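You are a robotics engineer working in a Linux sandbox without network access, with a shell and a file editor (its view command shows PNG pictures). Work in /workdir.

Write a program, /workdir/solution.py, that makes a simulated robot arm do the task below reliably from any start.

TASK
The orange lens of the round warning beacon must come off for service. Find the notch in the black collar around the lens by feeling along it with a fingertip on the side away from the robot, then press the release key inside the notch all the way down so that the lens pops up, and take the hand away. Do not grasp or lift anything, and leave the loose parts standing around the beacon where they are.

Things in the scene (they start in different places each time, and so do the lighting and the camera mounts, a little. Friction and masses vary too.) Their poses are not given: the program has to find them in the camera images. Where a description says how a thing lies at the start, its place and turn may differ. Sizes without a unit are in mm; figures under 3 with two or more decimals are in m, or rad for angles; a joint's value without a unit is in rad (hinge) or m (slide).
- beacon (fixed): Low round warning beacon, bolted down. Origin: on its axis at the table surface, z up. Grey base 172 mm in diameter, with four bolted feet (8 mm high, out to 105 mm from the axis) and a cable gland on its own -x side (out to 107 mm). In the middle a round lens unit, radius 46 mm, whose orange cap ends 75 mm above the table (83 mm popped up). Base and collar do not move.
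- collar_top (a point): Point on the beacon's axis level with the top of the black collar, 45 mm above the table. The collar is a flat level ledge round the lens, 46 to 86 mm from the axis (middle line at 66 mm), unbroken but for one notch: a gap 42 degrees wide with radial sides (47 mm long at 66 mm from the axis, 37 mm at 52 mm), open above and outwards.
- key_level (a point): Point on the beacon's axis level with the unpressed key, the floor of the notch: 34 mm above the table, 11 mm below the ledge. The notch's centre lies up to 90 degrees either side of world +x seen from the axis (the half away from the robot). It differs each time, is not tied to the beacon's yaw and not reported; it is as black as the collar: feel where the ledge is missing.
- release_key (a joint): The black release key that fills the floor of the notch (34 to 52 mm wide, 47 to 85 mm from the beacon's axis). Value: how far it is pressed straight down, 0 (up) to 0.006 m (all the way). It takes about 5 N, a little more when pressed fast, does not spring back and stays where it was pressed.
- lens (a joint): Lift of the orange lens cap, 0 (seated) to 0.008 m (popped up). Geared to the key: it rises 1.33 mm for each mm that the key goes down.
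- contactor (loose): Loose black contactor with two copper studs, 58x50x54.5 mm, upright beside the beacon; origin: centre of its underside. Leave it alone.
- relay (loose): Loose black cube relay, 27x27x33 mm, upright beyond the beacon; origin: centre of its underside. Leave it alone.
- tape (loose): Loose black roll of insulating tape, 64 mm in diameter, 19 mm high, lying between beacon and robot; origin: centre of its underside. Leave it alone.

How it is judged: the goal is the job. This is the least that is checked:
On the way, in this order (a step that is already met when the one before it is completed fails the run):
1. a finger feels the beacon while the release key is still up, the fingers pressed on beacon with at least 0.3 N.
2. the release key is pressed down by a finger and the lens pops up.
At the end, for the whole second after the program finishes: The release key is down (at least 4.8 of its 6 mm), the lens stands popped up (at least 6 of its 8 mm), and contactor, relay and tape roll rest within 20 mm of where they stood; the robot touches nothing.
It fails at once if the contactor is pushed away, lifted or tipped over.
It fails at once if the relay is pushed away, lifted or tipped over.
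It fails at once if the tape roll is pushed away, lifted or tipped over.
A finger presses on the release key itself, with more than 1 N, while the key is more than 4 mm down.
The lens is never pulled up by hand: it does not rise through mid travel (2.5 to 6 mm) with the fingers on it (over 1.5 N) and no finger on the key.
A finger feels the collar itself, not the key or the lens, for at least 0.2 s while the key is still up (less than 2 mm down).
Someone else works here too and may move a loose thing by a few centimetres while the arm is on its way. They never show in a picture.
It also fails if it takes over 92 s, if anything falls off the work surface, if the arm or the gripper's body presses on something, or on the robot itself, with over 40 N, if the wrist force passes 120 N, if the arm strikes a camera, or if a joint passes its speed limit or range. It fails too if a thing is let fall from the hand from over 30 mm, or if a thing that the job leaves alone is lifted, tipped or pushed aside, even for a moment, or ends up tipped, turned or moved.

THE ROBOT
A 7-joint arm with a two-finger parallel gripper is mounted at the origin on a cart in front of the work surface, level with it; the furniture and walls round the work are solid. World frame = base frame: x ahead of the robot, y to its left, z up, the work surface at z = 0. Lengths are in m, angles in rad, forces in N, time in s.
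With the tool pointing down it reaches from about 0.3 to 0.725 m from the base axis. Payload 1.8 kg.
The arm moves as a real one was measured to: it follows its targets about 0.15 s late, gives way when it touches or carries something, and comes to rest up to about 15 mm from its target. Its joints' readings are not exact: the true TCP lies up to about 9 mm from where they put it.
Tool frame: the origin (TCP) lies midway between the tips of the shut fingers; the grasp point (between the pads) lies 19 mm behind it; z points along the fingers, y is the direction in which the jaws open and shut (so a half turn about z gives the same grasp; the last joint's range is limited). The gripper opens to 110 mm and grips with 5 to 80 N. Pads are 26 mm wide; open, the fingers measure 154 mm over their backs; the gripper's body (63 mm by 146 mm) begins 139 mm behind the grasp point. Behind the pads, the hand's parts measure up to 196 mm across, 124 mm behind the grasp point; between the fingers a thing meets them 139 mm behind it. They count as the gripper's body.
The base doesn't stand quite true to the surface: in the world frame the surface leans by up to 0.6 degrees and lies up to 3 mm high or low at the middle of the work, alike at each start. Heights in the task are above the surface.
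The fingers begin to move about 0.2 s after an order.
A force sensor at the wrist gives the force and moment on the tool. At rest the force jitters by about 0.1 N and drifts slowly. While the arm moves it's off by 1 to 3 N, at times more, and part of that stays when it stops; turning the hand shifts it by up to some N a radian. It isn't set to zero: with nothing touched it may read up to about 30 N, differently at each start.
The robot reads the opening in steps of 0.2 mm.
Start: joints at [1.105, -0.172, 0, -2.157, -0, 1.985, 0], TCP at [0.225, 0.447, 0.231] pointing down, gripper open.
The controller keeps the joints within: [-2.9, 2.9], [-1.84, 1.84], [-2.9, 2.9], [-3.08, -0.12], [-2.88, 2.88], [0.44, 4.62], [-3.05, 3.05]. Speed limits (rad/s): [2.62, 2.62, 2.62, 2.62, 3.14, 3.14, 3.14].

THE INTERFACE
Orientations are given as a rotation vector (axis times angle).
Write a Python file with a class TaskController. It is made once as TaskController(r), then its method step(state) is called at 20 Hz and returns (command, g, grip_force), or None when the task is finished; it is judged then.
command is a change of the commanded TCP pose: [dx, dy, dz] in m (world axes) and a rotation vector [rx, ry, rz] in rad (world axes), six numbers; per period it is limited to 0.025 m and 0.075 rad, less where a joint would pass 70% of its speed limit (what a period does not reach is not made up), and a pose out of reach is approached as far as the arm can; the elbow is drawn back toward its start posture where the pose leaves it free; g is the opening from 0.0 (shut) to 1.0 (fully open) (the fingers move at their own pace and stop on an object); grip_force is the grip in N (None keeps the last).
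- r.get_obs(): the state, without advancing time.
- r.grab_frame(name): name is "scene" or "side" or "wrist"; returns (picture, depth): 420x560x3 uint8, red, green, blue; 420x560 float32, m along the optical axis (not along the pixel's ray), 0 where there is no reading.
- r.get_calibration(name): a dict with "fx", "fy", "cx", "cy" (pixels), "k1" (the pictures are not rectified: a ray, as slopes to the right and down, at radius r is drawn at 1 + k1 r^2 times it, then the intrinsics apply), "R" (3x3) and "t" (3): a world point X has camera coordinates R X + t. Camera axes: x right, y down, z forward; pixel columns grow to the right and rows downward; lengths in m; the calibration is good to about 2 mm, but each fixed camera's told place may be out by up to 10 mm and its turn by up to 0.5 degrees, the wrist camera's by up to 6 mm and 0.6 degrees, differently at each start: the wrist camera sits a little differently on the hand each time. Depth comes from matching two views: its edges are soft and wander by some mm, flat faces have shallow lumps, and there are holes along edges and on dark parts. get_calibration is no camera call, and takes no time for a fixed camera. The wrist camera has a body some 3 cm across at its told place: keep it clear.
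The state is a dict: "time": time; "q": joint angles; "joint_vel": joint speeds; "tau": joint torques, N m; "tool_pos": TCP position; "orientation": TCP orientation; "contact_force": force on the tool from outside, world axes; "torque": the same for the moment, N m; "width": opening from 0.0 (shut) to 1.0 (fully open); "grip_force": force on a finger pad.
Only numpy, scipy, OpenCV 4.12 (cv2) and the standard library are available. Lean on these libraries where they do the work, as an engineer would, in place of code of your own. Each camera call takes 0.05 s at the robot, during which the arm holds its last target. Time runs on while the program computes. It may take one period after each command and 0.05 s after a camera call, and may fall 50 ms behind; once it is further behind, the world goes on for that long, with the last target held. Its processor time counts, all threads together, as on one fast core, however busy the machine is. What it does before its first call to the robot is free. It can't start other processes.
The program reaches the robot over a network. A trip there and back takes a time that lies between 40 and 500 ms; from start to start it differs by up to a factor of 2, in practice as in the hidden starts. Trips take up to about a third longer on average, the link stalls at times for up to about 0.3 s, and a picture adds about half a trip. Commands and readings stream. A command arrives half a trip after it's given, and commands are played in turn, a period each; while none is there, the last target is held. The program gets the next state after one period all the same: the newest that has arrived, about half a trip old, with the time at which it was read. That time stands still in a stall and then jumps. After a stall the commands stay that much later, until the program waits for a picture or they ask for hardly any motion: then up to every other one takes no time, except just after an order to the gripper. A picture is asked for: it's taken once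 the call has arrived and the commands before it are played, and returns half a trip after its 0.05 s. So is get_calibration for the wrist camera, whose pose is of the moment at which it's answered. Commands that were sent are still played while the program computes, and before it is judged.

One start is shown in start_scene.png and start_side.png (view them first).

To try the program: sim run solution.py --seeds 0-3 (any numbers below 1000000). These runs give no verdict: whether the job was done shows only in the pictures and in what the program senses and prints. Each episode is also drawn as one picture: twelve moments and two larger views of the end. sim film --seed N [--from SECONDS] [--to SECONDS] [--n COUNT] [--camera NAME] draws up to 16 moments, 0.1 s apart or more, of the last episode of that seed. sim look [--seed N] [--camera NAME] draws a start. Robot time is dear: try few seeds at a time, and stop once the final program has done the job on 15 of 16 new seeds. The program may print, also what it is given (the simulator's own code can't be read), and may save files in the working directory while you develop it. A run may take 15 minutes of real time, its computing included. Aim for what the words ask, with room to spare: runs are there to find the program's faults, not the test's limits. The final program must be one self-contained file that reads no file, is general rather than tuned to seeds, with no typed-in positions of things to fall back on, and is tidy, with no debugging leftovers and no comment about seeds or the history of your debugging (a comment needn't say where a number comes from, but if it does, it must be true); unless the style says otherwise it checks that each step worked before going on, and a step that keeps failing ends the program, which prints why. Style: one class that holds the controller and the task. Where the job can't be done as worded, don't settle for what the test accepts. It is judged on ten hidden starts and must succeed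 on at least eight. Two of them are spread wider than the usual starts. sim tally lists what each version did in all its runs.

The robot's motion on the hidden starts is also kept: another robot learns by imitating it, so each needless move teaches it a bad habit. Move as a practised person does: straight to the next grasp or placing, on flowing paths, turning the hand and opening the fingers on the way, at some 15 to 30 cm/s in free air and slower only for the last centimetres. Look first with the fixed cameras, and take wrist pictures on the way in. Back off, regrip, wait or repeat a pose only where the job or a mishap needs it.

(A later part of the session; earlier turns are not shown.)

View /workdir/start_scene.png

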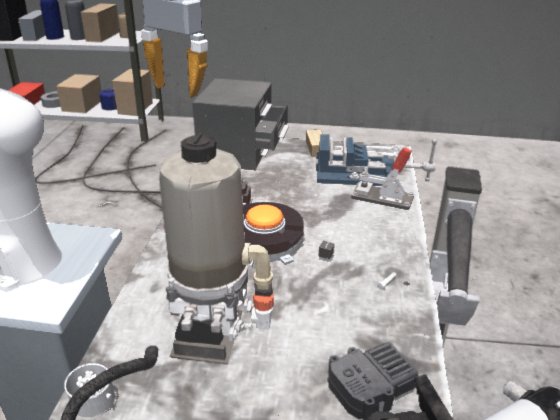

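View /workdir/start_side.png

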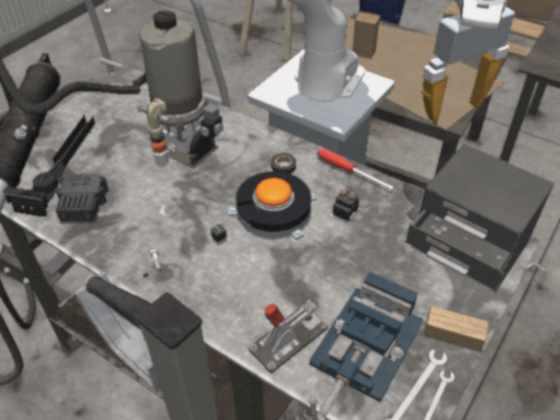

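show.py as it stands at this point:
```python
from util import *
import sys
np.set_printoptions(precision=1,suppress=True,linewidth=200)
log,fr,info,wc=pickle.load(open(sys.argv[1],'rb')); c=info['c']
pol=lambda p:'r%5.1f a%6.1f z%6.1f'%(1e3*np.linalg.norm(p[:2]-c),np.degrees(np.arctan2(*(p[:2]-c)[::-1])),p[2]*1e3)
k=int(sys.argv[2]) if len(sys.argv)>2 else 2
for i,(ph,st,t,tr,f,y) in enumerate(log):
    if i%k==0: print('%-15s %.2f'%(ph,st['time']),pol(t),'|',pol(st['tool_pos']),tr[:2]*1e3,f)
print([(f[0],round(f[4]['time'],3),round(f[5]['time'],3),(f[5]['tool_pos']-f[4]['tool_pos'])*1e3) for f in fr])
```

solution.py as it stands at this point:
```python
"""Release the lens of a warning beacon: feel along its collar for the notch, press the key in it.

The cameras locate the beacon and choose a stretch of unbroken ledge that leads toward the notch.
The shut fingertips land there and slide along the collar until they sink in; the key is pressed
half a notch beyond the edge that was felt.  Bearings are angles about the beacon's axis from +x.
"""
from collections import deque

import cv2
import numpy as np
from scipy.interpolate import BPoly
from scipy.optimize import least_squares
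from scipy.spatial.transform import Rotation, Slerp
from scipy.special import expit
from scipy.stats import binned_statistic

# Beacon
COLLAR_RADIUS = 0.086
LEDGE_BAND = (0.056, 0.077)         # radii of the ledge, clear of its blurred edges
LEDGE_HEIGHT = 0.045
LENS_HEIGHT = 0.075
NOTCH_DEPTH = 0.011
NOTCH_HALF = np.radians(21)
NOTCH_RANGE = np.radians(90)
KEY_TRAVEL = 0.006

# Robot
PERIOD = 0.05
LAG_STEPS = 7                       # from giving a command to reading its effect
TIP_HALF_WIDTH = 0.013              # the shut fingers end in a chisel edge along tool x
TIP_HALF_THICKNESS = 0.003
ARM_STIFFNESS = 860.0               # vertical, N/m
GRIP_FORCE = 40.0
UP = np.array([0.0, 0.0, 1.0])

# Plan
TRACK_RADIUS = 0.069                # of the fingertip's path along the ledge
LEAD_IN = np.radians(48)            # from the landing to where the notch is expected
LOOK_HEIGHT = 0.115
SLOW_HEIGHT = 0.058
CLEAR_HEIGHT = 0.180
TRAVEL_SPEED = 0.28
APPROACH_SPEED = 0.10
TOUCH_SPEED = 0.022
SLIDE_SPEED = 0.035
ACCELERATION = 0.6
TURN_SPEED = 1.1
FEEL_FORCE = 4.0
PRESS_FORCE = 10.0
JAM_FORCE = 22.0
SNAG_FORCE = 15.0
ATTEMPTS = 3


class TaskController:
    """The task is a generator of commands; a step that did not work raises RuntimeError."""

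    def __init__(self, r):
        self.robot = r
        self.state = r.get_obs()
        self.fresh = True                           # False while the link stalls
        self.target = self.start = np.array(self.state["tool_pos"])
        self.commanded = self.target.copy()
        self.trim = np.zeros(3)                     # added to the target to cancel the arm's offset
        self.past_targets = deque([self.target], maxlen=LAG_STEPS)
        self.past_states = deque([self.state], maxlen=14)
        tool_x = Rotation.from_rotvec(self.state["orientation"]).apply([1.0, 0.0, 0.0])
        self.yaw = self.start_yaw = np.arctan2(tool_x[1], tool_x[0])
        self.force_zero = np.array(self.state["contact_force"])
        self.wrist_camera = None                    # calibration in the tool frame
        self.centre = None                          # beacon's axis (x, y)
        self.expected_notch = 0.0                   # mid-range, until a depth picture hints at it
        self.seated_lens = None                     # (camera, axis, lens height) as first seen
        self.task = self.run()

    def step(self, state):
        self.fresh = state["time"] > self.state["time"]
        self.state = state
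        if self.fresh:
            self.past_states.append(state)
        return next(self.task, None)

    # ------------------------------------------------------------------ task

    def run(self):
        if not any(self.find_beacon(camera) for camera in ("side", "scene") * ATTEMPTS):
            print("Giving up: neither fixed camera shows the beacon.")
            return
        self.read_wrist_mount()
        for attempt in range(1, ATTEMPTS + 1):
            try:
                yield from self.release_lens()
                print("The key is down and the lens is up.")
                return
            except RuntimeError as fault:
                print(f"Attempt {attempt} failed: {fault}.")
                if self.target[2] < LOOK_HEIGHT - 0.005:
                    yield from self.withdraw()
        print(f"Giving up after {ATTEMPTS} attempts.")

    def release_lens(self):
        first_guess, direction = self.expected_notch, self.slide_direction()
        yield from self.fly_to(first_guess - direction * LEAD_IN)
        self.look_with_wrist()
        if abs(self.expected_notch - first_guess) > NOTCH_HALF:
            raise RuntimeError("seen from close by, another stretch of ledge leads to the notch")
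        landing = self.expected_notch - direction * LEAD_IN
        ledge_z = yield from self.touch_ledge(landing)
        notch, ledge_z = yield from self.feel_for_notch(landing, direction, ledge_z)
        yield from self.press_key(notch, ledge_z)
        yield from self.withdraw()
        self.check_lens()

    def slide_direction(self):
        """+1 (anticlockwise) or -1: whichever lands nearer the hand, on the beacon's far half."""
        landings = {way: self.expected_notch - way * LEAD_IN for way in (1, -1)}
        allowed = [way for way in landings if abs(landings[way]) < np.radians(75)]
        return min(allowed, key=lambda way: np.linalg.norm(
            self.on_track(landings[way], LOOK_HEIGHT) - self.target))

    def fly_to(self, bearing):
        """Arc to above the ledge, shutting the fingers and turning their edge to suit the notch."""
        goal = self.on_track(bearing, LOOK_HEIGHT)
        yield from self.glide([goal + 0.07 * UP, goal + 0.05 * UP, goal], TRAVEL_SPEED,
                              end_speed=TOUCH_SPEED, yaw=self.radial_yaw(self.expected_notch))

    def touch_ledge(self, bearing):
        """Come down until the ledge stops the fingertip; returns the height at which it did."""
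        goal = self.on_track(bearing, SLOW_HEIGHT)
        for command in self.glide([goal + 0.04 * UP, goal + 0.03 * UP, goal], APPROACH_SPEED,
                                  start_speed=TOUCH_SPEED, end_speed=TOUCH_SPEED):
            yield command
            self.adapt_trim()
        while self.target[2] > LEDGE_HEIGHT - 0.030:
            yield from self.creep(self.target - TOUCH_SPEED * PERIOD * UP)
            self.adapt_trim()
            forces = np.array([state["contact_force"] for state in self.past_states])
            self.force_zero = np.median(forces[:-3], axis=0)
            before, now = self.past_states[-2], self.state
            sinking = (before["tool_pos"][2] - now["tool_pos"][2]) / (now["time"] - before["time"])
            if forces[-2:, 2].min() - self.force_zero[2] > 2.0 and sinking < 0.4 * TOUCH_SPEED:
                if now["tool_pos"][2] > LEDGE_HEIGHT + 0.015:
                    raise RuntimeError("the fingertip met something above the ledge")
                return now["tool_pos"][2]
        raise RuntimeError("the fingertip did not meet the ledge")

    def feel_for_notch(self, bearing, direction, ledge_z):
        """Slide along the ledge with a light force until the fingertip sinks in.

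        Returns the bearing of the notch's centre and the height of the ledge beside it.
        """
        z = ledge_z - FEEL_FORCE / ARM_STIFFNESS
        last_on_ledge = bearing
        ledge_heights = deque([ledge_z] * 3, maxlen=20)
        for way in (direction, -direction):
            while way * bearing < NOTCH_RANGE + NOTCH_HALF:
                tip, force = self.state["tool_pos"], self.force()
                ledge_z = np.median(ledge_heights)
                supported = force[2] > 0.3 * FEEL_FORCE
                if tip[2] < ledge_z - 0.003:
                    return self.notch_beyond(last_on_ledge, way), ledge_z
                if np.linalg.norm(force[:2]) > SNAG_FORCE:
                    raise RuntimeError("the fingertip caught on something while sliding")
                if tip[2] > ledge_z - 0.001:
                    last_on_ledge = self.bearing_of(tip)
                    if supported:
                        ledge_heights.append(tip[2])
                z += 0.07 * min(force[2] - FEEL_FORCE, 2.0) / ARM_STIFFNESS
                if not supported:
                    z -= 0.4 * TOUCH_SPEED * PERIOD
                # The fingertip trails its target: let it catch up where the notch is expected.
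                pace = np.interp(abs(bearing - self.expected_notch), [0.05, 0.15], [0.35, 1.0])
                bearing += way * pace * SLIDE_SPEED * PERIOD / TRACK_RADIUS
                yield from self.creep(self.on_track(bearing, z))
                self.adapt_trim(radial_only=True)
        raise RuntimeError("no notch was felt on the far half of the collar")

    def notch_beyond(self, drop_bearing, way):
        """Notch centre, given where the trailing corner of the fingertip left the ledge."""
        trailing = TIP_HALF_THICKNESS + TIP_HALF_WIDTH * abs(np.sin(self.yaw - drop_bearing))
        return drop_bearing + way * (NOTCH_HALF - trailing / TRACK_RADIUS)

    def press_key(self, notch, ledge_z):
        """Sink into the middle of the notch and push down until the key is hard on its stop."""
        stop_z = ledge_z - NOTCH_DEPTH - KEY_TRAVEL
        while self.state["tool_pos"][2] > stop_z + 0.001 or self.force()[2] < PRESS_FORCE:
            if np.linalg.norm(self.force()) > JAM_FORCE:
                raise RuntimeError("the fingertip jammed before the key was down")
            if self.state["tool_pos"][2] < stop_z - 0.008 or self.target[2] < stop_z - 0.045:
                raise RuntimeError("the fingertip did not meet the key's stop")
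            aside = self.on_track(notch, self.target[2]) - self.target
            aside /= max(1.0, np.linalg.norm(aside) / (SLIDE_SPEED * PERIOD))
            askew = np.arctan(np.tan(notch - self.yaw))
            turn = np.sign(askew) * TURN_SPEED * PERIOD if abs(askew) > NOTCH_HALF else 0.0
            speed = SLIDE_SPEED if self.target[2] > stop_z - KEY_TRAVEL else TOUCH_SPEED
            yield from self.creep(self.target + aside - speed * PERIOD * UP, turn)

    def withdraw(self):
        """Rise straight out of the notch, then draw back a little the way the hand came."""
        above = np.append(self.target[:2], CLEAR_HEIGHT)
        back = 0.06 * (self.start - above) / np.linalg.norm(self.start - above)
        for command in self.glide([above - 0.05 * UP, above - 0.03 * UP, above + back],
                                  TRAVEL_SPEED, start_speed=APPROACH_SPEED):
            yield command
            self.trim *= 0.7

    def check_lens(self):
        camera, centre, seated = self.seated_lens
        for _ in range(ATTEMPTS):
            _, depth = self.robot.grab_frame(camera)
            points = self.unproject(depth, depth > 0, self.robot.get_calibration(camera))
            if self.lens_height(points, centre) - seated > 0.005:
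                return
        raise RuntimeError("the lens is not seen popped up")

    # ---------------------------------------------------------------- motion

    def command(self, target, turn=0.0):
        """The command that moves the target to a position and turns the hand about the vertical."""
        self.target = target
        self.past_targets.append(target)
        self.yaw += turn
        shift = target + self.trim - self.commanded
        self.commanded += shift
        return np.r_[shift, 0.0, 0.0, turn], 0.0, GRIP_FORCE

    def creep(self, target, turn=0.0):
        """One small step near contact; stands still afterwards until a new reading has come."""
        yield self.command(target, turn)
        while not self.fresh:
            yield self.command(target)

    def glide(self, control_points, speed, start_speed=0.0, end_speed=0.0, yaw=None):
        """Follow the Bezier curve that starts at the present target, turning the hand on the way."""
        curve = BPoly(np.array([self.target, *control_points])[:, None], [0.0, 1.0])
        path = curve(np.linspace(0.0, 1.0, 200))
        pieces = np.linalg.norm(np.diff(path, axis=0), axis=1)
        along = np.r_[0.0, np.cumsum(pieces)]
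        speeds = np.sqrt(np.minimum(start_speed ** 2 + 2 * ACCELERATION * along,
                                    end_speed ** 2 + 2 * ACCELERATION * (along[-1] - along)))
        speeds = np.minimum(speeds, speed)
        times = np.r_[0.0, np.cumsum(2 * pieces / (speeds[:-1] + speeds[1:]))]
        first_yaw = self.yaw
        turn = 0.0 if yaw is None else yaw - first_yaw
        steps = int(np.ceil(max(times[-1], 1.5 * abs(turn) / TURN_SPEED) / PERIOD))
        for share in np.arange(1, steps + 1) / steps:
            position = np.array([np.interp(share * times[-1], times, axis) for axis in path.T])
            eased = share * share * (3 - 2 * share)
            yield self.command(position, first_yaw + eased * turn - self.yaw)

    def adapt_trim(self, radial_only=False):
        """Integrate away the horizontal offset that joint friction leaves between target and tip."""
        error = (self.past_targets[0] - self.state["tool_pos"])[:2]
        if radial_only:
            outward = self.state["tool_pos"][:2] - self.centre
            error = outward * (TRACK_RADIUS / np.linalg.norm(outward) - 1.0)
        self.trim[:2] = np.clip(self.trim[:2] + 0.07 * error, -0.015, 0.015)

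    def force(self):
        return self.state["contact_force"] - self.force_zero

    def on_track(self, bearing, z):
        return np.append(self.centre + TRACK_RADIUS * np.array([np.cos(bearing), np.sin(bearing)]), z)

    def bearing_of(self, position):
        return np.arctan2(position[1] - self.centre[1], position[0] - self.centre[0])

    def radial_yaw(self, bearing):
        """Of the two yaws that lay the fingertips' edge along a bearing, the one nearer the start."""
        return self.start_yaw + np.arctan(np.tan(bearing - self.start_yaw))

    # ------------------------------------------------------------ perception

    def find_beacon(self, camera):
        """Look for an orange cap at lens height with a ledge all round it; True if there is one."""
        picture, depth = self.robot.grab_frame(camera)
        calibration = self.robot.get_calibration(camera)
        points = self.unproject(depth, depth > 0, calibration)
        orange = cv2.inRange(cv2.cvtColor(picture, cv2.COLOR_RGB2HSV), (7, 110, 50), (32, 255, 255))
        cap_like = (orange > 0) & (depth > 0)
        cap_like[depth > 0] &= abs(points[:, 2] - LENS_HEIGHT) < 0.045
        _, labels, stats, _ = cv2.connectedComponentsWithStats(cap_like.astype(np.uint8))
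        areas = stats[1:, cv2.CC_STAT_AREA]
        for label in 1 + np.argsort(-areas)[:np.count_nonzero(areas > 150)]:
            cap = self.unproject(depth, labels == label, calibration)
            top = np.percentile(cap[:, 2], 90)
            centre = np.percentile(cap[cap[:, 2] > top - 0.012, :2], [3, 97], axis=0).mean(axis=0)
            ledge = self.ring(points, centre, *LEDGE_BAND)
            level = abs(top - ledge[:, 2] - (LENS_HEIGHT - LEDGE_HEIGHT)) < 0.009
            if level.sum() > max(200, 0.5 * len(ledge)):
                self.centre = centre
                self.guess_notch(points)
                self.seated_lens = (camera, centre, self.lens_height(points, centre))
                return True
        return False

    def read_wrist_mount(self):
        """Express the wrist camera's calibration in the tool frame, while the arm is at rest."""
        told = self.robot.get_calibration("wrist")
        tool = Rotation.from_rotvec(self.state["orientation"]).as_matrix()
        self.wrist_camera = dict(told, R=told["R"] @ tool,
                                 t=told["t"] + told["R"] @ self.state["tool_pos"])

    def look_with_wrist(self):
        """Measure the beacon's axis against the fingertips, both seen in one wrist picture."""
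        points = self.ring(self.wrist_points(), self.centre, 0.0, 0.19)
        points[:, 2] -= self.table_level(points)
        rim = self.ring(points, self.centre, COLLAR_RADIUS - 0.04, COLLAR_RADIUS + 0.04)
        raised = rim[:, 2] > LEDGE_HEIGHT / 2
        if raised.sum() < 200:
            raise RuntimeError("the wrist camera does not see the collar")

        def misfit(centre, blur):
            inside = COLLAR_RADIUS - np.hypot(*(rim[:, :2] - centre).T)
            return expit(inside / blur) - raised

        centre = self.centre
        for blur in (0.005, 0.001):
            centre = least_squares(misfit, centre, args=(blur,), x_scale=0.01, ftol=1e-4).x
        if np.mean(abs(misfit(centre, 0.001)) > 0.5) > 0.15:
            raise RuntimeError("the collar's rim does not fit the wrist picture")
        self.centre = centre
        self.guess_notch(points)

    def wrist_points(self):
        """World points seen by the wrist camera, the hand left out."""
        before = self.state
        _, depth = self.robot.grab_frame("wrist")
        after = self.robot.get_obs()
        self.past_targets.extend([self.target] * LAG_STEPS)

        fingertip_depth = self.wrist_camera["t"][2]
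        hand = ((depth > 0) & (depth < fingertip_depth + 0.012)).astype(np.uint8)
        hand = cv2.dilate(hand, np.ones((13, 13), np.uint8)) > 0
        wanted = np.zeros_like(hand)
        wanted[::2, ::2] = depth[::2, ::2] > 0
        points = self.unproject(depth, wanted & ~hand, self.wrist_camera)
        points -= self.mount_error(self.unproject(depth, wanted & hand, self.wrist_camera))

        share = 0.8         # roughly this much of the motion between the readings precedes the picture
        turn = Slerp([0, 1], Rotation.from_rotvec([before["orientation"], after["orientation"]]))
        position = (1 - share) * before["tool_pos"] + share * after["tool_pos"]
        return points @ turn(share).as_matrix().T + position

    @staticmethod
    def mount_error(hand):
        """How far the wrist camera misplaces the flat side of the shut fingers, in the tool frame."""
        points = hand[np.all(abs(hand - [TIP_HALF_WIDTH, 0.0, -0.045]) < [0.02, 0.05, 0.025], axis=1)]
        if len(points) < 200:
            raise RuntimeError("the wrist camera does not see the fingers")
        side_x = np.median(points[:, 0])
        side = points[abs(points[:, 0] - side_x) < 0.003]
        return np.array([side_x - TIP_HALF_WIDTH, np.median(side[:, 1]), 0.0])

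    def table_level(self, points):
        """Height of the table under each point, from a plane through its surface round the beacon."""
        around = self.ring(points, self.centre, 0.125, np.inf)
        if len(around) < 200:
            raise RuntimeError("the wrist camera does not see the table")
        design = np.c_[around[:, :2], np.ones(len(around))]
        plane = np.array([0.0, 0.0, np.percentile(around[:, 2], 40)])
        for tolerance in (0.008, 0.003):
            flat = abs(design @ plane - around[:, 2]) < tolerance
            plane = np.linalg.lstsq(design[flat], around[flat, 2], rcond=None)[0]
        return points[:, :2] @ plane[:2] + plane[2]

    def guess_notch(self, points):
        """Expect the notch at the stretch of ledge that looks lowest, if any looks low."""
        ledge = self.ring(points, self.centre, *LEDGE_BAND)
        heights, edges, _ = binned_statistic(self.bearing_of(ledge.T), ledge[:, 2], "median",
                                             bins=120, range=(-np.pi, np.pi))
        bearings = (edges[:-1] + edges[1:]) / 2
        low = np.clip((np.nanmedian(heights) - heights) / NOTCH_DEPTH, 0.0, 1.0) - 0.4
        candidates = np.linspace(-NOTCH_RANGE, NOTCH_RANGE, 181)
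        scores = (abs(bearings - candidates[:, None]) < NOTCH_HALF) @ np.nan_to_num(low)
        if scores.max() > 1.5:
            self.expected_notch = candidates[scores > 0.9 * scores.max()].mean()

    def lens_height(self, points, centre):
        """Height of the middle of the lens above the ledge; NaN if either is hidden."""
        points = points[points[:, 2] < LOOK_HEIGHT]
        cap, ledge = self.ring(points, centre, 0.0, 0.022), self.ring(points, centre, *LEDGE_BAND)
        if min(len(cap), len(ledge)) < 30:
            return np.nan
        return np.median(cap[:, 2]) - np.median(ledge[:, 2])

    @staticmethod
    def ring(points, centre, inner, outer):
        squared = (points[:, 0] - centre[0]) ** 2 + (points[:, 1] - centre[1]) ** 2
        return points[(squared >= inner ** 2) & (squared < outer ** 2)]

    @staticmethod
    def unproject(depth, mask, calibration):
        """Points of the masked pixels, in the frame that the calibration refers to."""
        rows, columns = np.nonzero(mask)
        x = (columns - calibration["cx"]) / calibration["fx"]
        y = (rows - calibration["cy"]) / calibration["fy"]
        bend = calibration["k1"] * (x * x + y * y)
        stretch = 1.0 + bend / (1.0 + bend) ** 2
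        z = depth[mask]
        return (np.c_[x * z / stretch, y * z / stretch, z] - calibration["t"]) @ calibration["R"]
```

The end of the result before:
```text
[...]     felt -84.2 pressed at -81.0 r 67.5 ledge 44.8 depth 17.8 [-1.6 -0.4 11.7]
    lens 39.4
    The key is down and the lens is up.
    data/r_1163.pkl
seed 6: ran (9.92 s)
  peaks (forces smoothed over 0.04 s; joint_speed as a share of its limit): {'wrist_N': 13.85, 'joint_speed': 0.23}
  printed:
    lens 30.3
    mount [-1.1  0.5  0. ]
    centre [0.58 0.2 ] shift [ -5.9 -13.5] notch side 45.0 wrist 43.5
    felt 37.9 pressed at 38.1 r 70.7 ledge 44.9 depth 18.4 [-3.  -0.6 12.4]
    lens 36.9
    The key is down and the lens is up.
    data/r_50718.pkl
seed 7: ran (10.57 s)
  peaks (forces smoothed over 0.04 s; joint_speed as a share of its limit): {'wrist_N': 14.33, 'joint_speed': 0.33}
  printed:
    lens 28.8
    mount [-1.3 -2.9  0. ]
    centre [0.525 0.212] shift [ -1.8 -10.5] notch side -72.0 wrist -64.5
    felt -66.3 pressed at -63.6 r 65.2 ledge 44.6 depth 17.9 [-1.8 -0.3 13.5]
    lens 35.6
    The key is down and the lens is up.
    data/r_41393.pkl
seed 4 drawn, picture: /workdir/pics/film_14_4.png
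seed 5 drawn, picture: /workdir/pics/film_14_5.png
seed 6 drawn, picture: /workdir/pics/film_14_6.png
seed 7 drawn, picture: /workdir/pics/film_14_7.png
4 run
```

```bash
cd /workdir; python3 show.py data/r_64110.pkl | tail -n +34;  python3 show.py data/r_50718.pkl | tail -n +38 | head -40
```

```text
touch_ledge     3.75 r 69.0 a  64.5 z  39.3 | r 70.1 a  65.5 z  47.9 [3.4 6.7] [-0.1 -0.   0.3]
touch_ledge     3.86 r 69.0 a  64.5 z  37.1 | r 70.3 a  65.4 z  45.2 [3.5 6.4] [-0.4 -0.2 -0.1]
feel_for_notch  3.95 r 69.0 a  63.0 z  39.4 | r 70.5 a  65.4 z  43.9 [3.5 6.2] [-2.2 -1.2  5.4]
feel_for_notch  3.97 r 69.0 a  61.6 z  39.5 | r 70.5 a  65.4 z  43.9 [3.5 6.1] [-1.8 -1.1  5.5]
feel_for_notch  3.97 r 69.0 a  61.6 z  39.5 | r 70.5 a  65.4 z  43.9 [3.5 6.1] [-1.8 -1.1  5.5]
feel_for_notch  4.26 r 69.0 a  58.7 z  39.8 | r 70.4 a  65.5 z  43.7 [3.4 5.9] [-1.7 -1.2  7.8]
feel_for_notch  4.36 r 69.0 a  55.8 z  40.1 | r 70.4 a  65.3 z  43.7 [3.3 5.7] [-2.6 -0.8  7.8]
feel_for_notch  4.45 r 69.0 a  52.9 z  40.5 | r 70.4 a  65.2 z  43.7 [3.2 5.5] [-3.7 -0.3  7.5]
feel_for_notch  4.56 r 69.0 a  50.0 z  40.8 | r 70.5 a  65.2 z  43.7 [3.1 5.4] [-3.8 -0.5  7.7]
feel_for_notch  4.66 r 69.0 a  47.1 z  41.1 | r 70.4 a  64.9 z  43.8 [3.1 5.2] [-4.5  0.6  7. ]
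feel_for_notch  4.76 r 69.0 a  44.2 z  41.4 | r 70.4 a  64.5 z  43.9 [3. 5.] [-4.3  1.5  5.6]
feel_for_notch  4.86 r 69.0 a  41.2 z  41.2 | r 69.7 a  62.0 z  44.4 [2.9 4.9] [-0.5  1.7  2.2]
feel_for_notch  4.96 r 69.0 a  38.3 z  40.3 | r 68.1 a  57.1 z  44.3 [3.  4.9] [-2.1  1.   1.8]
feel_for_notch  5.06 r 69.0 a  35.4 z  38.9 | r 67.6 a  53.0 z  44.4 [3.1 5.1] [-1.   1.3  0.4]
feel_for_notch  5.16 r 69.0 a  32.5 z  37.5 | r 67.6 a  50.2 z  44.4 [3.2 5.2] [-1.2  1.1  1.1]
feel_for_notch  5.26 r 69.0 a  29.6 z  36.6 | r 67.8 a  47.9 z  44.4 [3.3 5.4] [-0.7  0.4  1.3]
feel_for_notch  5.36 r 69.0 a  26.7 z  36.3 | r 67.8 a  45.4 z  44.3 [3.4 5.5] [-2.3  1.8  2.3]
feel_for_notch  5.46 r 69.0 a  23.8 z  36.0 | r 67.9 a  43.2 z  44.2 [3.5 5.6] [-2.3  1.5  3. ]
feel_for_notch  5.56 r 69.0 a  21.5 z  36.1 | r 68.1 a  41.4 z  44.0 [3.6 5.7] [-2.6  2.7  4.4]
feel_for_notch  5.66 r 69.0 a  19.9 z  36.2 | r 68.2 a  39.7 z  43.9 [3.7 5.8] [-3.2  3.6  5. ]
feel_for_notch  5.75 r 69.0 a  18.8 z  36.5 | r 68.2 a  37.6 z  43.8 [3.8 5.8] [-2.   3.1  5.1]
feel_for_notch  5.85 r 69.0 a  17.8 z  36.5 | r 68.1 a  34.5 z  43.3 [3.9 5.9] [-2.7  2.7  3.9]
feel_for_notch  5.96 r 69.0 a  16.8 z  35.6 | r 67.4 a  30.0 z  41.8 [4.1 6. ] [-0.5  0.1 -0. ]
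press_key       6.06 r 69.0 a  19.1 z  32.1 | r 66.3 a  24.9 z  38.5 [4.2 6.1] [ 0.6 -0.1 -1.2]
press_key       6.16 r 69.0 a  19.1 z  28.6 | r 66.3 a  22.0 z  36.5 [4.2 6.1] [ 0.  -0.7 -1.5]
press_key       6.26 r 69.0 a  19.1 z  25.1 | r 66.8 a  21.7 z  36.6 [4.2 6.1] [-0.1 -0.1 -0.4]
press_key       6.36 r 69.0 a  19.1 z  21.6 | r 67.4 a  21.9 z  37.1 [4.2 6.1] [-0.5  0.  -0.1]
press_key       6.46 r 69.0 a  19.1 z  18.8 | r 67.3 a  22.1 z  36.5 [4.2 6.1] [-0.5 -0.7 -0.2]
press_key       6.56 r 69.0 a  19.1 z  16.6 | r 67.0 a  23.2 z  33.9 [4.2 6.1] [0.1 0.3 0.2]
press_key       6.66 r 69.0 a  19.1 z  14.4 | r 67.1 a  23.3 z  31.9 [4.2 6.1] [-1.3 -0.8  5.1]
press_key       6.76 r 69.0 a  19.1 z  12.2 | r 67.0 a  23.3 z  31.2 [4.2 6.1] [-1.4 -0.4  5.6]
press_key       6.86 r 69.0 a  19.1 z  10.0 | r 67.0 a  23.3 z  29.6 [4.2 6.1] [-1.6 -0.7  7.3]
press_key       6.96 r 69.0 a  19.1 z   7.8 | r 67.0 a  23.3 z  27.8 [4.2 6.1] [-1.3 -1.   8. ]
withdraw        7.06 r 69.0 a  19.1 z  12.2 | r 67.1 a  23.3 z  26.1 [4.2 6.1] [-2.6 -1.4 12.9]
withdraw        7.16 r 69.0 a  19.1 z  27.3 | r 67.1 a  23.3 z  26.1 [2.1 3. ] [-3.3 -1.8 12.9]
withdraw        7.26 r 68.9 a  19.1 z  48.0 | r 67.1 a  23.3 z  26.1 [1.  1.5] [-3.1 -1.6 13.6]
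withdraw        7.36 r 68.6 a  19.4 z  73.8 | r 67.0 a  23.3 z  25.9 [0.5 0.7] [-2.9 -1.5 15.1]
withdraw        7.46 r 67.4 a  20.4 z 100.7 | r 67.1 a  23.3 z  25.9 [0.2 0.4] [-3.6 -1.7 15.5]
withdraw        7.56 r 64.4 a  23.4 z 127.2 | r 67.8 a  23.2 z  26.9 [0.1 0.2] [-5.  -1.6  6.7]
withdraw        7.66 r 58.1 a  31.5 z 151.3 | r 70.2 a  22.5 z  30.5 [0.1 0.1] [-0.3  1.1 -1.6]
withdraw        7.76 r 51.9 a  45.3 z 167.9 | r 77.4 a  21.7 z  44.4 [0. 0.] [ 1.  -1.3 -2.5]
withdraw        7.86 r 49.4 a  59.8 z 178.2 | r 81.6 a  22.0 z  71.4 [0. 0.] [ 1.6  0.6 -0.7]
withdraw        7.96 r 49.6 a  70.4 z 184.5 | r 80.9 a  23.7 z 104.6 [0. 0.] [-0.   2.5  0.5]
withdraw        8.06 r 50.4 a  75.5 z 187.5 | r 75.7 a  27.7 z 135.7 [0. 0.] [ 1.7 -1.1  1.3]
end             8.15 r 50.5 a  76.3 z 187.9 | r 68.6 a  35.4 z 158.0 [0. 0.] [ 0.  -3.6  2. ]
[('side', 0.0, 0.15, array([ 0., -0., -0.])), ('wrist', 2.058, 2.258, array([  2.2,   3.5, -26.3])), ('side', 8.15, 8.542, array([-38.7,  18.2,  27.5]))]
touch_ledge     4.42 r 69.0 a  -4.5 z  43.7 | r 67.3 a  -1.5 z  53.2 [5.7 2. ] [-0.3  0.3  0.7]
touch_ledge     4.52 r 69.0 a  -4.5 z  41.5 | r 67.6 a  -1.8 z  51.0 [5.9 1.5] [-0.3 -0.6  0.7]
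touch_ledge     4.62 r 69.0 a  -4.5 z  39.3 | r 67.9 a  -2.2 z  48.2 [6.  1.1] [ 0.  -0.1  0.2]
touch_ledge     4.72 r 69.0 a  -4.5 z  37.1 | r 68.3 a  -2.7 z  45.6 [6.1 0.7] [-0.1  0.3  0.1]
feel_for_notch  4.82 r 69.0 a  -3.0 z  40.4 | r 68.4 a  -2.7 z  44.8 [6.2 0.4] [-2.1 -0.   6.1]
feel_for_notch  4.92 r 69.0 a  -0.1 z  40.7 | r 68.3 a  -2.7 z  44.7 [6.3 0.4] [-2.1 -0.1  7.5]
feel_for_notch  5.02 r 69.0 a   2.8 z  41.0 | r 68.3 a  -2.7 z  44.5 [6.4 0.4] [-2.4  0.2  9.5]
feel_for_notch  5.12 r 69.0 a   5.7 z  41.3 | r 68.5 a  -2.5 z  44.7 [6.4 0.4] [-3.4 -1.7  7.7]
feel_for_notch  5.22 r 69.0 a   8.6 z  41.7 | r 68.5 a  -2.2 z  44.7 [6.5 0.4] [-3.7 -3.1  7.3]
feel_for_notch  5.32 r 69.0 a  11.5 z  42.0 | r 68.5 a  -1.9 z  44.8 [6.6 0.4] [-2.1 -4.2  5.9]
feel_for_notch  5.42 r 69.0 a  14.4 z  41.3 | r 68.5 a   0.1 z  45.3 [6.6 0.4] [ 0.6 -2.2  1. ]
feel_for_notch  5.52 r 69.0 a  17.3 z  41.0 | r 67.6 a   5.7 z  45.1 [6.8 0.4] [ 0.6 -1.   2.9]
feel_for_notch  5.61 r 69.0 a  20.2 z  40.6 | r 67.3 a  10.0 z  45.2 [7.  0.5] [-0.1 -0.5  1.5]
feel_for_notch  5.72 r 69.0 a  23.1 z  40.4 | r 67.4 a  13.1 z  45.0 [7.2 0.5] [ 0.1 -1.3  2.6]
feel_for_notch  5.82 r 69.0 a  26.0 z  40.1 | r 67.6 a  14.6 z  45.0 [7.4 0.6] [-0.3 -1.8  2.4]
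feel_for_notch  5.91 r 69.0 a  28.9 z  39.8 | r 67.8 a  16.7 z  44.9 [7.6 0.6] [ 0.4 -1.8  2.3]
feel_for_notch  6.01 r 69.0 a  31.8 z  39.5 | r 68.1 a  19.6 z  44.7 [7.7 0.6] [ 0.4 -1.4  2. ]
feel_for_notch  6.12 r 69.0 a  34.7 z  39.2 | r 68.3 a  23.4 z  44.1 [7.8 0.7] [-0.3 -1.2  1.4]
feel_for_notch  6.22 r 69.0 a  37.4 z  37.7 | r 68.3 a  28.1 z  42.5 [7.9 0.7] [-0.6  0.4  0.8]
press_key       6.32 r 69.0 a  37.9 z  34.2 | r 68.9 a  32.0 z  40.8 [7.9 0.8] [ 0.1  0.6 -0.6]
press_key       6.42 r 69.0 a  37.9 z  30.7 | r 69.6 a  34.7 z  40.1 [7.9 0.8] [-0.   0.4  0.1]
press_key       6.52 r 69.0 a  37.9 z  27.2 | r 70.2 a  36.9 z  39.7 [7.9 0.8] [-0.2  0.2 -0.3]
press_key       6.62 r 69.0 a  37.9 z  23.7 | r 70.7 a  38.2 z  38.0 [7.9 0.8] [-0.1 -0.2 -0.2]
press_key       6.72 r 69.0 a  37.9 z  20.2 | r 70.7 a  38.1 z  34.3 [7.9 0.8] [0.1 0.2 0.3]
press_key       6.82 r 69.0 a  37.9 z  18.0 | r 70.7 a  38.1 z  32.2 [7.9 0.8] [-0.9 -0.1  4.7]
press_key       6.92 r 69.0 a  37.9 z  15.8 | r 70.7 a  38.1 z  31.8 [7.9 0.8] [-1.2 -0.3  5.9]
press_key       7.02 r 69.0 a  37.9 z  13.6 | r 70.7 a  38.1 z  30.3 [7.9 0.8] [-1.6 -0.1  7.3]
press_key       7.11 r 69.0 a  37.9 z  11.4 | r 70.7 a  38.1 z  28.7 [7.9 0.8] [-1.8  0.2  8.1]
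press_key       7.22 r 69.0 a  37.9 z   9.2 | r 70.7 a  38.1 z  26.8 [7.9 0.8] [-1.7 -0.3  9.9]
withdraw        7.32 r 69.0 a  37.9 z  22.1 | r 70.7 a  38.1 z  26.5 [5.6 0.5] [-2.8 -0.4 12.8]
withdraw        7.42 r 69.0 a  38.0 z  41.0 | r 70.7 a  38.1 z  26.4 [2.7 0.3] [-2.3 -0.4 13.3]
withdraw        7.51 r 68.8 a  38.2 z  65.8 | r 70.7 a  38.1 z  26.4 [1.3 0.1] [-2.8 -0.7 13.6]
withdraw        7.62 r 68.3 a  39.2 z  93.6 | r 71.3 a  38.0 z  27.5 [0.7 0.1] [-3.2 -1.6  3.4]
withdraw        7.71 r 66.9 a  42.1 z 121.2 | r 72.8 a  37.8 z  30.9 [0.3 0. ] [-0.5  0.4 -2. ]
withdraw        7.82 r 63.9 a  50.2 z 147.1 | r 79.2 a  36.9 z  47.2 [0.2 0. ] [ 0.3 -0.3 -2.9]
withdraw        7.92 r 62.2 a  63.9 z 165.3 | r 82.8 a  37.2 z  76.4 [0.1 0. ] [ 0.4 -0.5 -1.1]
withdraw        8.02 r 63.8 a  76.5 z 176.4 | r 82.0 a  39.3 z 111.3 [0. 0.] [ 1.8  0.  -0.8]
withdraw        8.12 r 66.7 a  84.8 z 183.0 | r 77.9 a  44.9 z 142.6 [0. 0.] [-0.5 -1.   1.6]
withdraw        8.22 r 68.7 a  88.6 z 186.1 | r 74.9 a  55.4 z 165.7 [0. 0.] [ 0.7 -0.4  1.3]
end             8.32 r 69.0 a  89.2 z 186.6 | r 75.8 a  68.1 z 178.3 [0. 0.] [-0.2 -0.3  2. ]
```

```bash
cd /workdir; python3 - <<'E'
s=open('solution.py').read()
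def rep(a,b):
    global s
    assert s.count(a)==1,a
    s=s.replace(a,b)
rep("TIP_HALF_THICKNESS = 0.003\n","")
rep("TIP_HALF_THICKNESS + ","")
rep("TRAVEL_SPEED = 0.28","TRAVEL_SPEED = 0.25")
rep("LENS_HEIGHT = 0.075\n","LENS_HEIGHT = 0.075\nLENS_TRAVEL = 0.008\n")
rep("- seated > 0.005:","- seated > LENS_TRAVEL / 2:")
rep('''    def check_lens(self):
''','''    def check_lens(self):
        """Confirm with the camera that first saw the lens that it now stands higher."""
''')
open('solution.py','w').write(s)
E
cat solution.py devtail.py > devA.py; cat >> devA.py <<'E'
    def guess_notch(s,p): pass
    def slide_direction(s): return 1
E
cat solution.py devtail.py > devB.py; cat >> devB.py <<'E'
    def find_beacon(s,c): return c=='scene' and super().find_beacon(c)
E
sim run devA.py --seeds 5; sim run devB.py --seeds 0; python3 show.py data/r_1163.pkl 6
```

```text
seed 5: ran (22.27 s)
  peaks (forces smoothed over 0.04 s; joint_speed as a share of its limit): {'wrist_N': 14.6, 'joint_speed': 0.34}
  printed:
    lens 30.3
    mount [3.5 0.3 0. ]
    centre [0.53  0.192] shift [ 4.7 -4.1] notch side 0.0 wrist 0.0
    felt -83.3 pressed at -89.8 r 72.5 ledge 44.7 depth 17.8 [-1.7  0.  10.1]
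    lens 38.7
    The key is down and the lens is up.
    data/r_1163.pkl
seed 5 drawn, picture: /workdir/pics/film_15_5.png
1 run
seed 0: ran (11.81 s)
  peaks (forces smoothed over 0.04 s; joint_speed as a share of its limit): {'wrist_N': 13.74, 'joint_speed': 0.38}
  printed:
    lens 30.7
    mount [-4.1  0.7  0. ]
    centre [0.582 0.166] shift [4.7 2.9] notch side 0.0 wrist 46.5
    Attempt 1 failed: seen from close by, another stretch of ledge leads to the notch.
    mount [-4.   0.3  0. ]
    centre [0.585 0.161] shift [ 3.  -5.1] notch side 46.5 wrist 46.5
    felt 51.0 pressed at 46.1 r 69.8 ledge 45.1 depth 18.4 [-0.8 -2.1 11.5]
    lens 38.0
    The key is down and the lens is up.
    data/r_40923.pkl
seed 0 drawn, picture: /workdir/pics/film_16_0.png
1 run
fly_to          0.00 r395.2 a 140.2 z 230.2 | r397.4 a 140.2 z 230.4 [0. 0.] [0. 0. 0.]
fly_to          0.53 r361.5 a 140.3 z 226.8 | r396.3 a 140.1 z 230.3 [0. 0.] [-0.8  0.6 -0.3]
fly_to          0.82 r289.3 a 140.6 z 219.3 | r363.3 a 139.9 z 224.7 [0. 0.] [-0.1  1.7 -0.9]
fly_to          1.13 r215.6 a 141.2 z 211.0 | r284.0 a 140.7 z 216.3 [0. 0.] [-0.9  0.8  1.6]
fly_to          1.43 r142.0 a 142.3 z 201.7 | r213.0 a 142.2 z 210.3 [0. 0.] [ 0.5 -0.4 -0.4]
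fly_to          1.73 r 68.9 a 145.9 z 190.5 | r143.9 a 145.4 z 202.3 [0. 0.] [ 0.3 -1.5  0.8]
fly_to          2.03 r  9.3 a-105.0 z 174.6 | r 70.5 a 153.4 z 190.7 [0. 0.] [3.  0.  1.9]
fly_to          2.33 r 60.5 a -49.0 z 138.6 | r 21.0 a-114.4 z 175.3 [0. 0.] [-0.7 -0.7  0. ]
touch_ledge     2.63 r 63.4 a -48.6 z 113.3 | r 64.1 a -60.0 z 138.9 [0. 0.] [ 1.4 -0.4  1.5]
touch_ledge     3.13 r 68.6 a -48.0 z  86.8 | r 65.6 a -53.9 z 111.5 [1.8 2.1] [ 0.4 -0.5  0.4]
touch_ledge     3.42 r 69.0 a -48.0 z  59.8 | r 68.8 a -53.2 z  88.9 [3.4 4.4] [-0.8 -0.9 -0.5]
touch_ledge     3.68 r 69.0 a -48.0 z  53.6 | r 68.5 a -50.4 z  61.8 [4.6 5.3] [ 0.5  1.  -1.4]
touch_ledge     4.03 r 69.0 a -48.0 z  47.0 | r 68.5 a -48.0 z  54.5 [4.9 5.4] [ 0.1 -0.1  0.9]
touch_ledge     4.33 r 69.0 a -48.0 z  40.4 | r 67.6 a -47.2 z  49.8 [5.  4.9] [0.  0.3 0.6]
feel_for_notch  4.62 r 69.0 a -45.1 z  40.5 | r 67.6 a -46.9 z  44.8 [5.1 4.2] [-1.9 -0.3  6.9]
feel_for_notch  4.93 r 69.0 a -36.4 z  41.5 | r 67.5 a -46.5 z  44.7 [5.6 3.7] [-4.5 -3.   7.9]
feel_for_notch  5.23 r 69.0 a -27.7 z  40.0 | r 64.9 a -38.0 z  45.1 [6.4 3. ] [-1.3 -1.5  3. ]
feel_for_notch  5.53 r 69.0 a -18.9 z  39.2 | r 66.8 a -29.4 z  45.0 [7.5 2.3] [-1.9 -2.1  3. ]
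feel_for_notch  5.83 r 69.0 a -10.2 z  39.6 | r 69.8 a -20.2 z  44.8 [7.6 2.2] [-3.  -3.6  6.4]
feel_for_notch  6.13 r 69.0 a  -3.4 z  40.2 | r 72.9 a -11.9 z  44.8 [6.6 2.5] [-2.  -3.5  4.7]
feel_for_notch  6.43 r 69.0 a  -0.3 z  40.2 | r 74.5 a  -4.8 z  44.9 [4.5 2.7] [-0.5 -2.9  3.3]
feel_for_notch  6.73 r 69.0 a   2.8 z  40.0 | r 74.2 a  -1.3 z  44.8 [2.2 2.8] [ 0.2 -3.2  3.8]
feel_for_notch  7.03 r 69.0 a   7.3 z  39.7 | r 73.0 a   1.7 z  44.8 [0.3 2.8] [ 1.  -3.   3.5]
feel_for_notch  7.33 r 69.0 a  15.7 z  39.8 | r 71.9 a   4.9 z  44.7 [-1.1  2.8] [ 0.6 -3.6  4.7]
feel_for_notch  7.62 r 69.0 a  24.4 z  40.0 | r 70.2 a  13.0 z  44.6 [-1.8  2.6] [ 0.9 -3.8  3.8]
feel_for_notch  7.93 r 69.0 a  33.2 z  40.1 | r 69.7 a  21.8 z  44.6 [-2.2  2.5] [ 1.6 -3.5  3.9]
feel_for_notch  8.23 r 69.0 a  41.9 z  40.0 | r 70.8 a  30.9 z  44.5 [-2.6  2.3] [ 1.4 -2.6  3.5]
feel_for_notch  8.53 r 69.0 a  50.6 z  40.0 | r 72.7 a  38.2 z  44.3 [-3.6  1.5] [ 1.6 -3.6  5.1]
feel_for_notch  8.83 r 69.0 a  59.3 z  40.9 | r 73.4 a  41.8 z  44.1 [-5.   0.4] [ 3.8 -4.3  7.2]
feel_for_notch  9.13 r 69.0 a  68.0 z  41.9 | r 72.9 a  52.6 z  44.1 [-6.2 -0.9] [ 3.5 -1.3  5.7]
feel_for_notch  9.43 r 69.0 a  76.8 z  42.3 | r 70.4 a  63.3 z  44.1 [-6.8 -1.8] [ 2.9 -0.5  4. ]
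feel_for_notch  9.72 r 69.0 a  85.5 z  42.4 | r 68.9 a  72.5 z  44.1 [-6.9 -2. ] [ 4.3 -0.4  4. ]
feel_for_notch  10.03 r 69.0 a  94.2 z  42.6 | r 68.4 a  81.8 z  44.1 [-6.8 -1.8] [ 2.9 -0.6  4.6]
feel_for_notch  10.33 r 69.0 a 102.9 z  42.6 | r 68.6 a  90.7 z  44.0 [-6.8 -1.6] [2.9 0.2 4.3]
feel_for_notch  10.62 r 69.0 a 111.6 z  42.5 | r 69.0 a  99.1 z  44.0 [-6.8 -1.5] [3.3 1.  3.3]
feel_for_notch  10.93 r 69.0 a 102.9 z  42.4 | r 69.1 a 107.6 z  44.0 [-6.8 -1.5] [1.9 1.  3.6]
feel_for_notch  11.23 r 69.0 a  94.2 z  41.8 | r 69.1 a 108.7 z  44.3 [-6.8 -1.6] [0.8 0.2 1.8]
feel_for_notch  11.53 r 69.0 a  85.5 z  39.5 | r 69.2 a 106.2 z  44.4 [-6.8 -1.6] [-1.6 -0.4  1.5]
feel_for_notch  11.83 r 69.0 a  76.8 z  39.5 | r 68.4 a  98.5 z  44.3 [-6.8 -1.5] [-3.3 -0.2  3.9]
feel_for_notch  12.13 r 69.0 a  68.0 z  39.9 | r 67.2 a  89.3 z  44.2 [-6.8 -1. ] [-4.1  0.6  5.7]
feel_for_notch  12.43 r 69.0 a  59.3 z  40.0 | r 66.7 a  79.6 z  44.3 [-6.7 -0.1] [-3.5  0.8  3.9]
feel_for_notch  12.73 r 69.0 a  50.6 z  39.9 | r 66.3 a  70.3 z  44.4 [-6.4  1. ] [-2.9  1.4  2.8]
feel_for_notch  13.03 r 69.0 a  41.9 z  39.8 | r 66.2 a  61.1 z  44.4 [-5.9  2. ] [-3.8  1.5  3.9]
feel_for_notch  13.33 r 69.0 a  33.2 z  39.6 | r 66.4 a  52.0 z  44.4 [-5.3  2.9] [-2.8  2.7  4. ]
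feel_for_notch  13.63 r 69.0 a  24.4 z  39.6 | r 66.8 a  43.1 z  44.5 [-4.6  3.7] [-3.2  2.6  3.7]
feel_for_notch  13.93 r 69.0 a  15.7 z  39.7 | r 67.4 a  33.9 z  44.5 [-4.   4.1] [-1.7  2.7  4.3]
feel_for_notch  14.23 r 69.0 a   7.0 z  39.6 | r 67.9 a  25.0 z  44.6 [-3.5  4.4] [-1.1  3.4  4. ]
feel_for_notch  14.53 r 69.0 a   2.2 z  39.5 | r 68.1 a  16.1 z  44.6 [-3.1  4.5] [-1.7  3.3  4.3]
feel_for_notch  14.83 r 69.0 a  -0.8 z  39.8 | r 68.7 a  11.3 z  44.7 [-2.9  4.6] [-1.6  3.2  4.8]
feel_for_notch  15.13 r 69.0 a  -4.0 z  40.1 | r 69.1 a   9.0 z  44.7 [-2.8  4.6] [-1.6  3.8  4.7]
feel_for_notch  15.43 r 69.0 a  -8.8 z  40.3 | r 69.8 a   6.0 z  44.6 [-3.   4.6] [-1.3  4.   4.6]
feel_for_notch  15.72 r 69.0 a -17.5 z  40.6 | r 70.5 a   3.5 z  44.6 [-3.5  4.6] [-1.6  4.   4.6]
feel_for_notch  16.03 r 69.0 a -26.2 z  41.4 | r 71.8 a  -1.1 z  44.4 [-4.5  4.5] [-1.6  6.2  7.2]
feel_for_notch  16.33 r 69.0 a -34.9 z  42.4 | r 71.6 a  -9.7 z  44.5 [-5.7  4.7] [0.8 4.6 6.1]
feel_for_notch  16.63 r 69.0 a -43.6 z  42.8 | r 68.6 a -20.7 z  44.6 [-6.1  4.8] [1.6 3.1 4.6]
feel_for_notch  16.93 r 69.0 a -52.4 z  43.0 | r 65.0 a -31.9 z  44.7 [-5.2  4.2] [2.5 2.3 4.7]
feel_for_notch  17.23 r 69.0 a -61.1 z  43.2 | r 63.5 a -41.3 z  44.7 [-3.5  3. ] [2.8 2.5 4.4]
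feel_for_notch  17.53 r 69.0 a -69.8 z  43.4 | r 63.9 a -50.6 z  44.7 [-2.   1.3] [2.1 2.5 4.1]
feel_for_notch  17.83 r 69.0 a -78.5 z  43.2 | r 65.0 a -59.5 z  44.8 [-0.9 -0.2] [2.1 2.1 3.2]
feel_for_notch  18.13 r 69.0 a -87.2 z  43.1 | r 66.1 a -68.1 z  44.6 [-0.3 -1.5] [2.6 1.4 3.7]
press_key       18.43 r 68.9 a -93.1 z  40.3 | r 67.5 a -82.1 z  40.0 [-0.  -2.4] [ 0.7 -0.1 -0.1]
press_key       18.73 r 68.9 a -84.3 z  29.8 | r 70.0 a -93.0 z  37.2 [-0.  -2.4] [-0.3 -0.2 -0. ]
press_key       19.03 r 69.0 a -83.3 z  19.9 | r 73.1 a -91.9 z  35.4 [-0.  -2.4] [-0.2  0.9 -0.3]
press_key       19.32 r 69.0 a -83.3 z  13.3 | r 73.0 a -90.5 z  30.7 [-0.  -2.4] [-1.5  0.3  6.9]
withdraw        19.63 r 69.0 a -83.3 z  31.3 | r 72.3 a -89.5 z  27.0 [-0.  -1.2] [-1.9  1.9  9.8]
withdraw        19.93 r 67.2 a -84.5 z 101.8 | r 71.9 a -88.1 z  27.4 [-0.  -0.1] [-4.3 -1.   8.1]
withdraw        20.23 r 48.3 a-106.1 z 166.0 | r 68.3 a -73.8 z  66.6 [-0. -0.] [ 1.9  0.1 -1.8]
withdraw        20.53 r 42.1 a-141.5 z 186.2 | r 52.1 a -83.3 z 149.4 [-0. -0.] [ 0.3 -2.1  1.3]
[('side', 0.0, 0.142, array([0., 0., 0.])), ('wrist', 2.633, 2.825, array([  3.6,   0.9, -26.6])), ('side', 20.633, 20.933, array([-22.2,  21.6,  17.7]))]
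```

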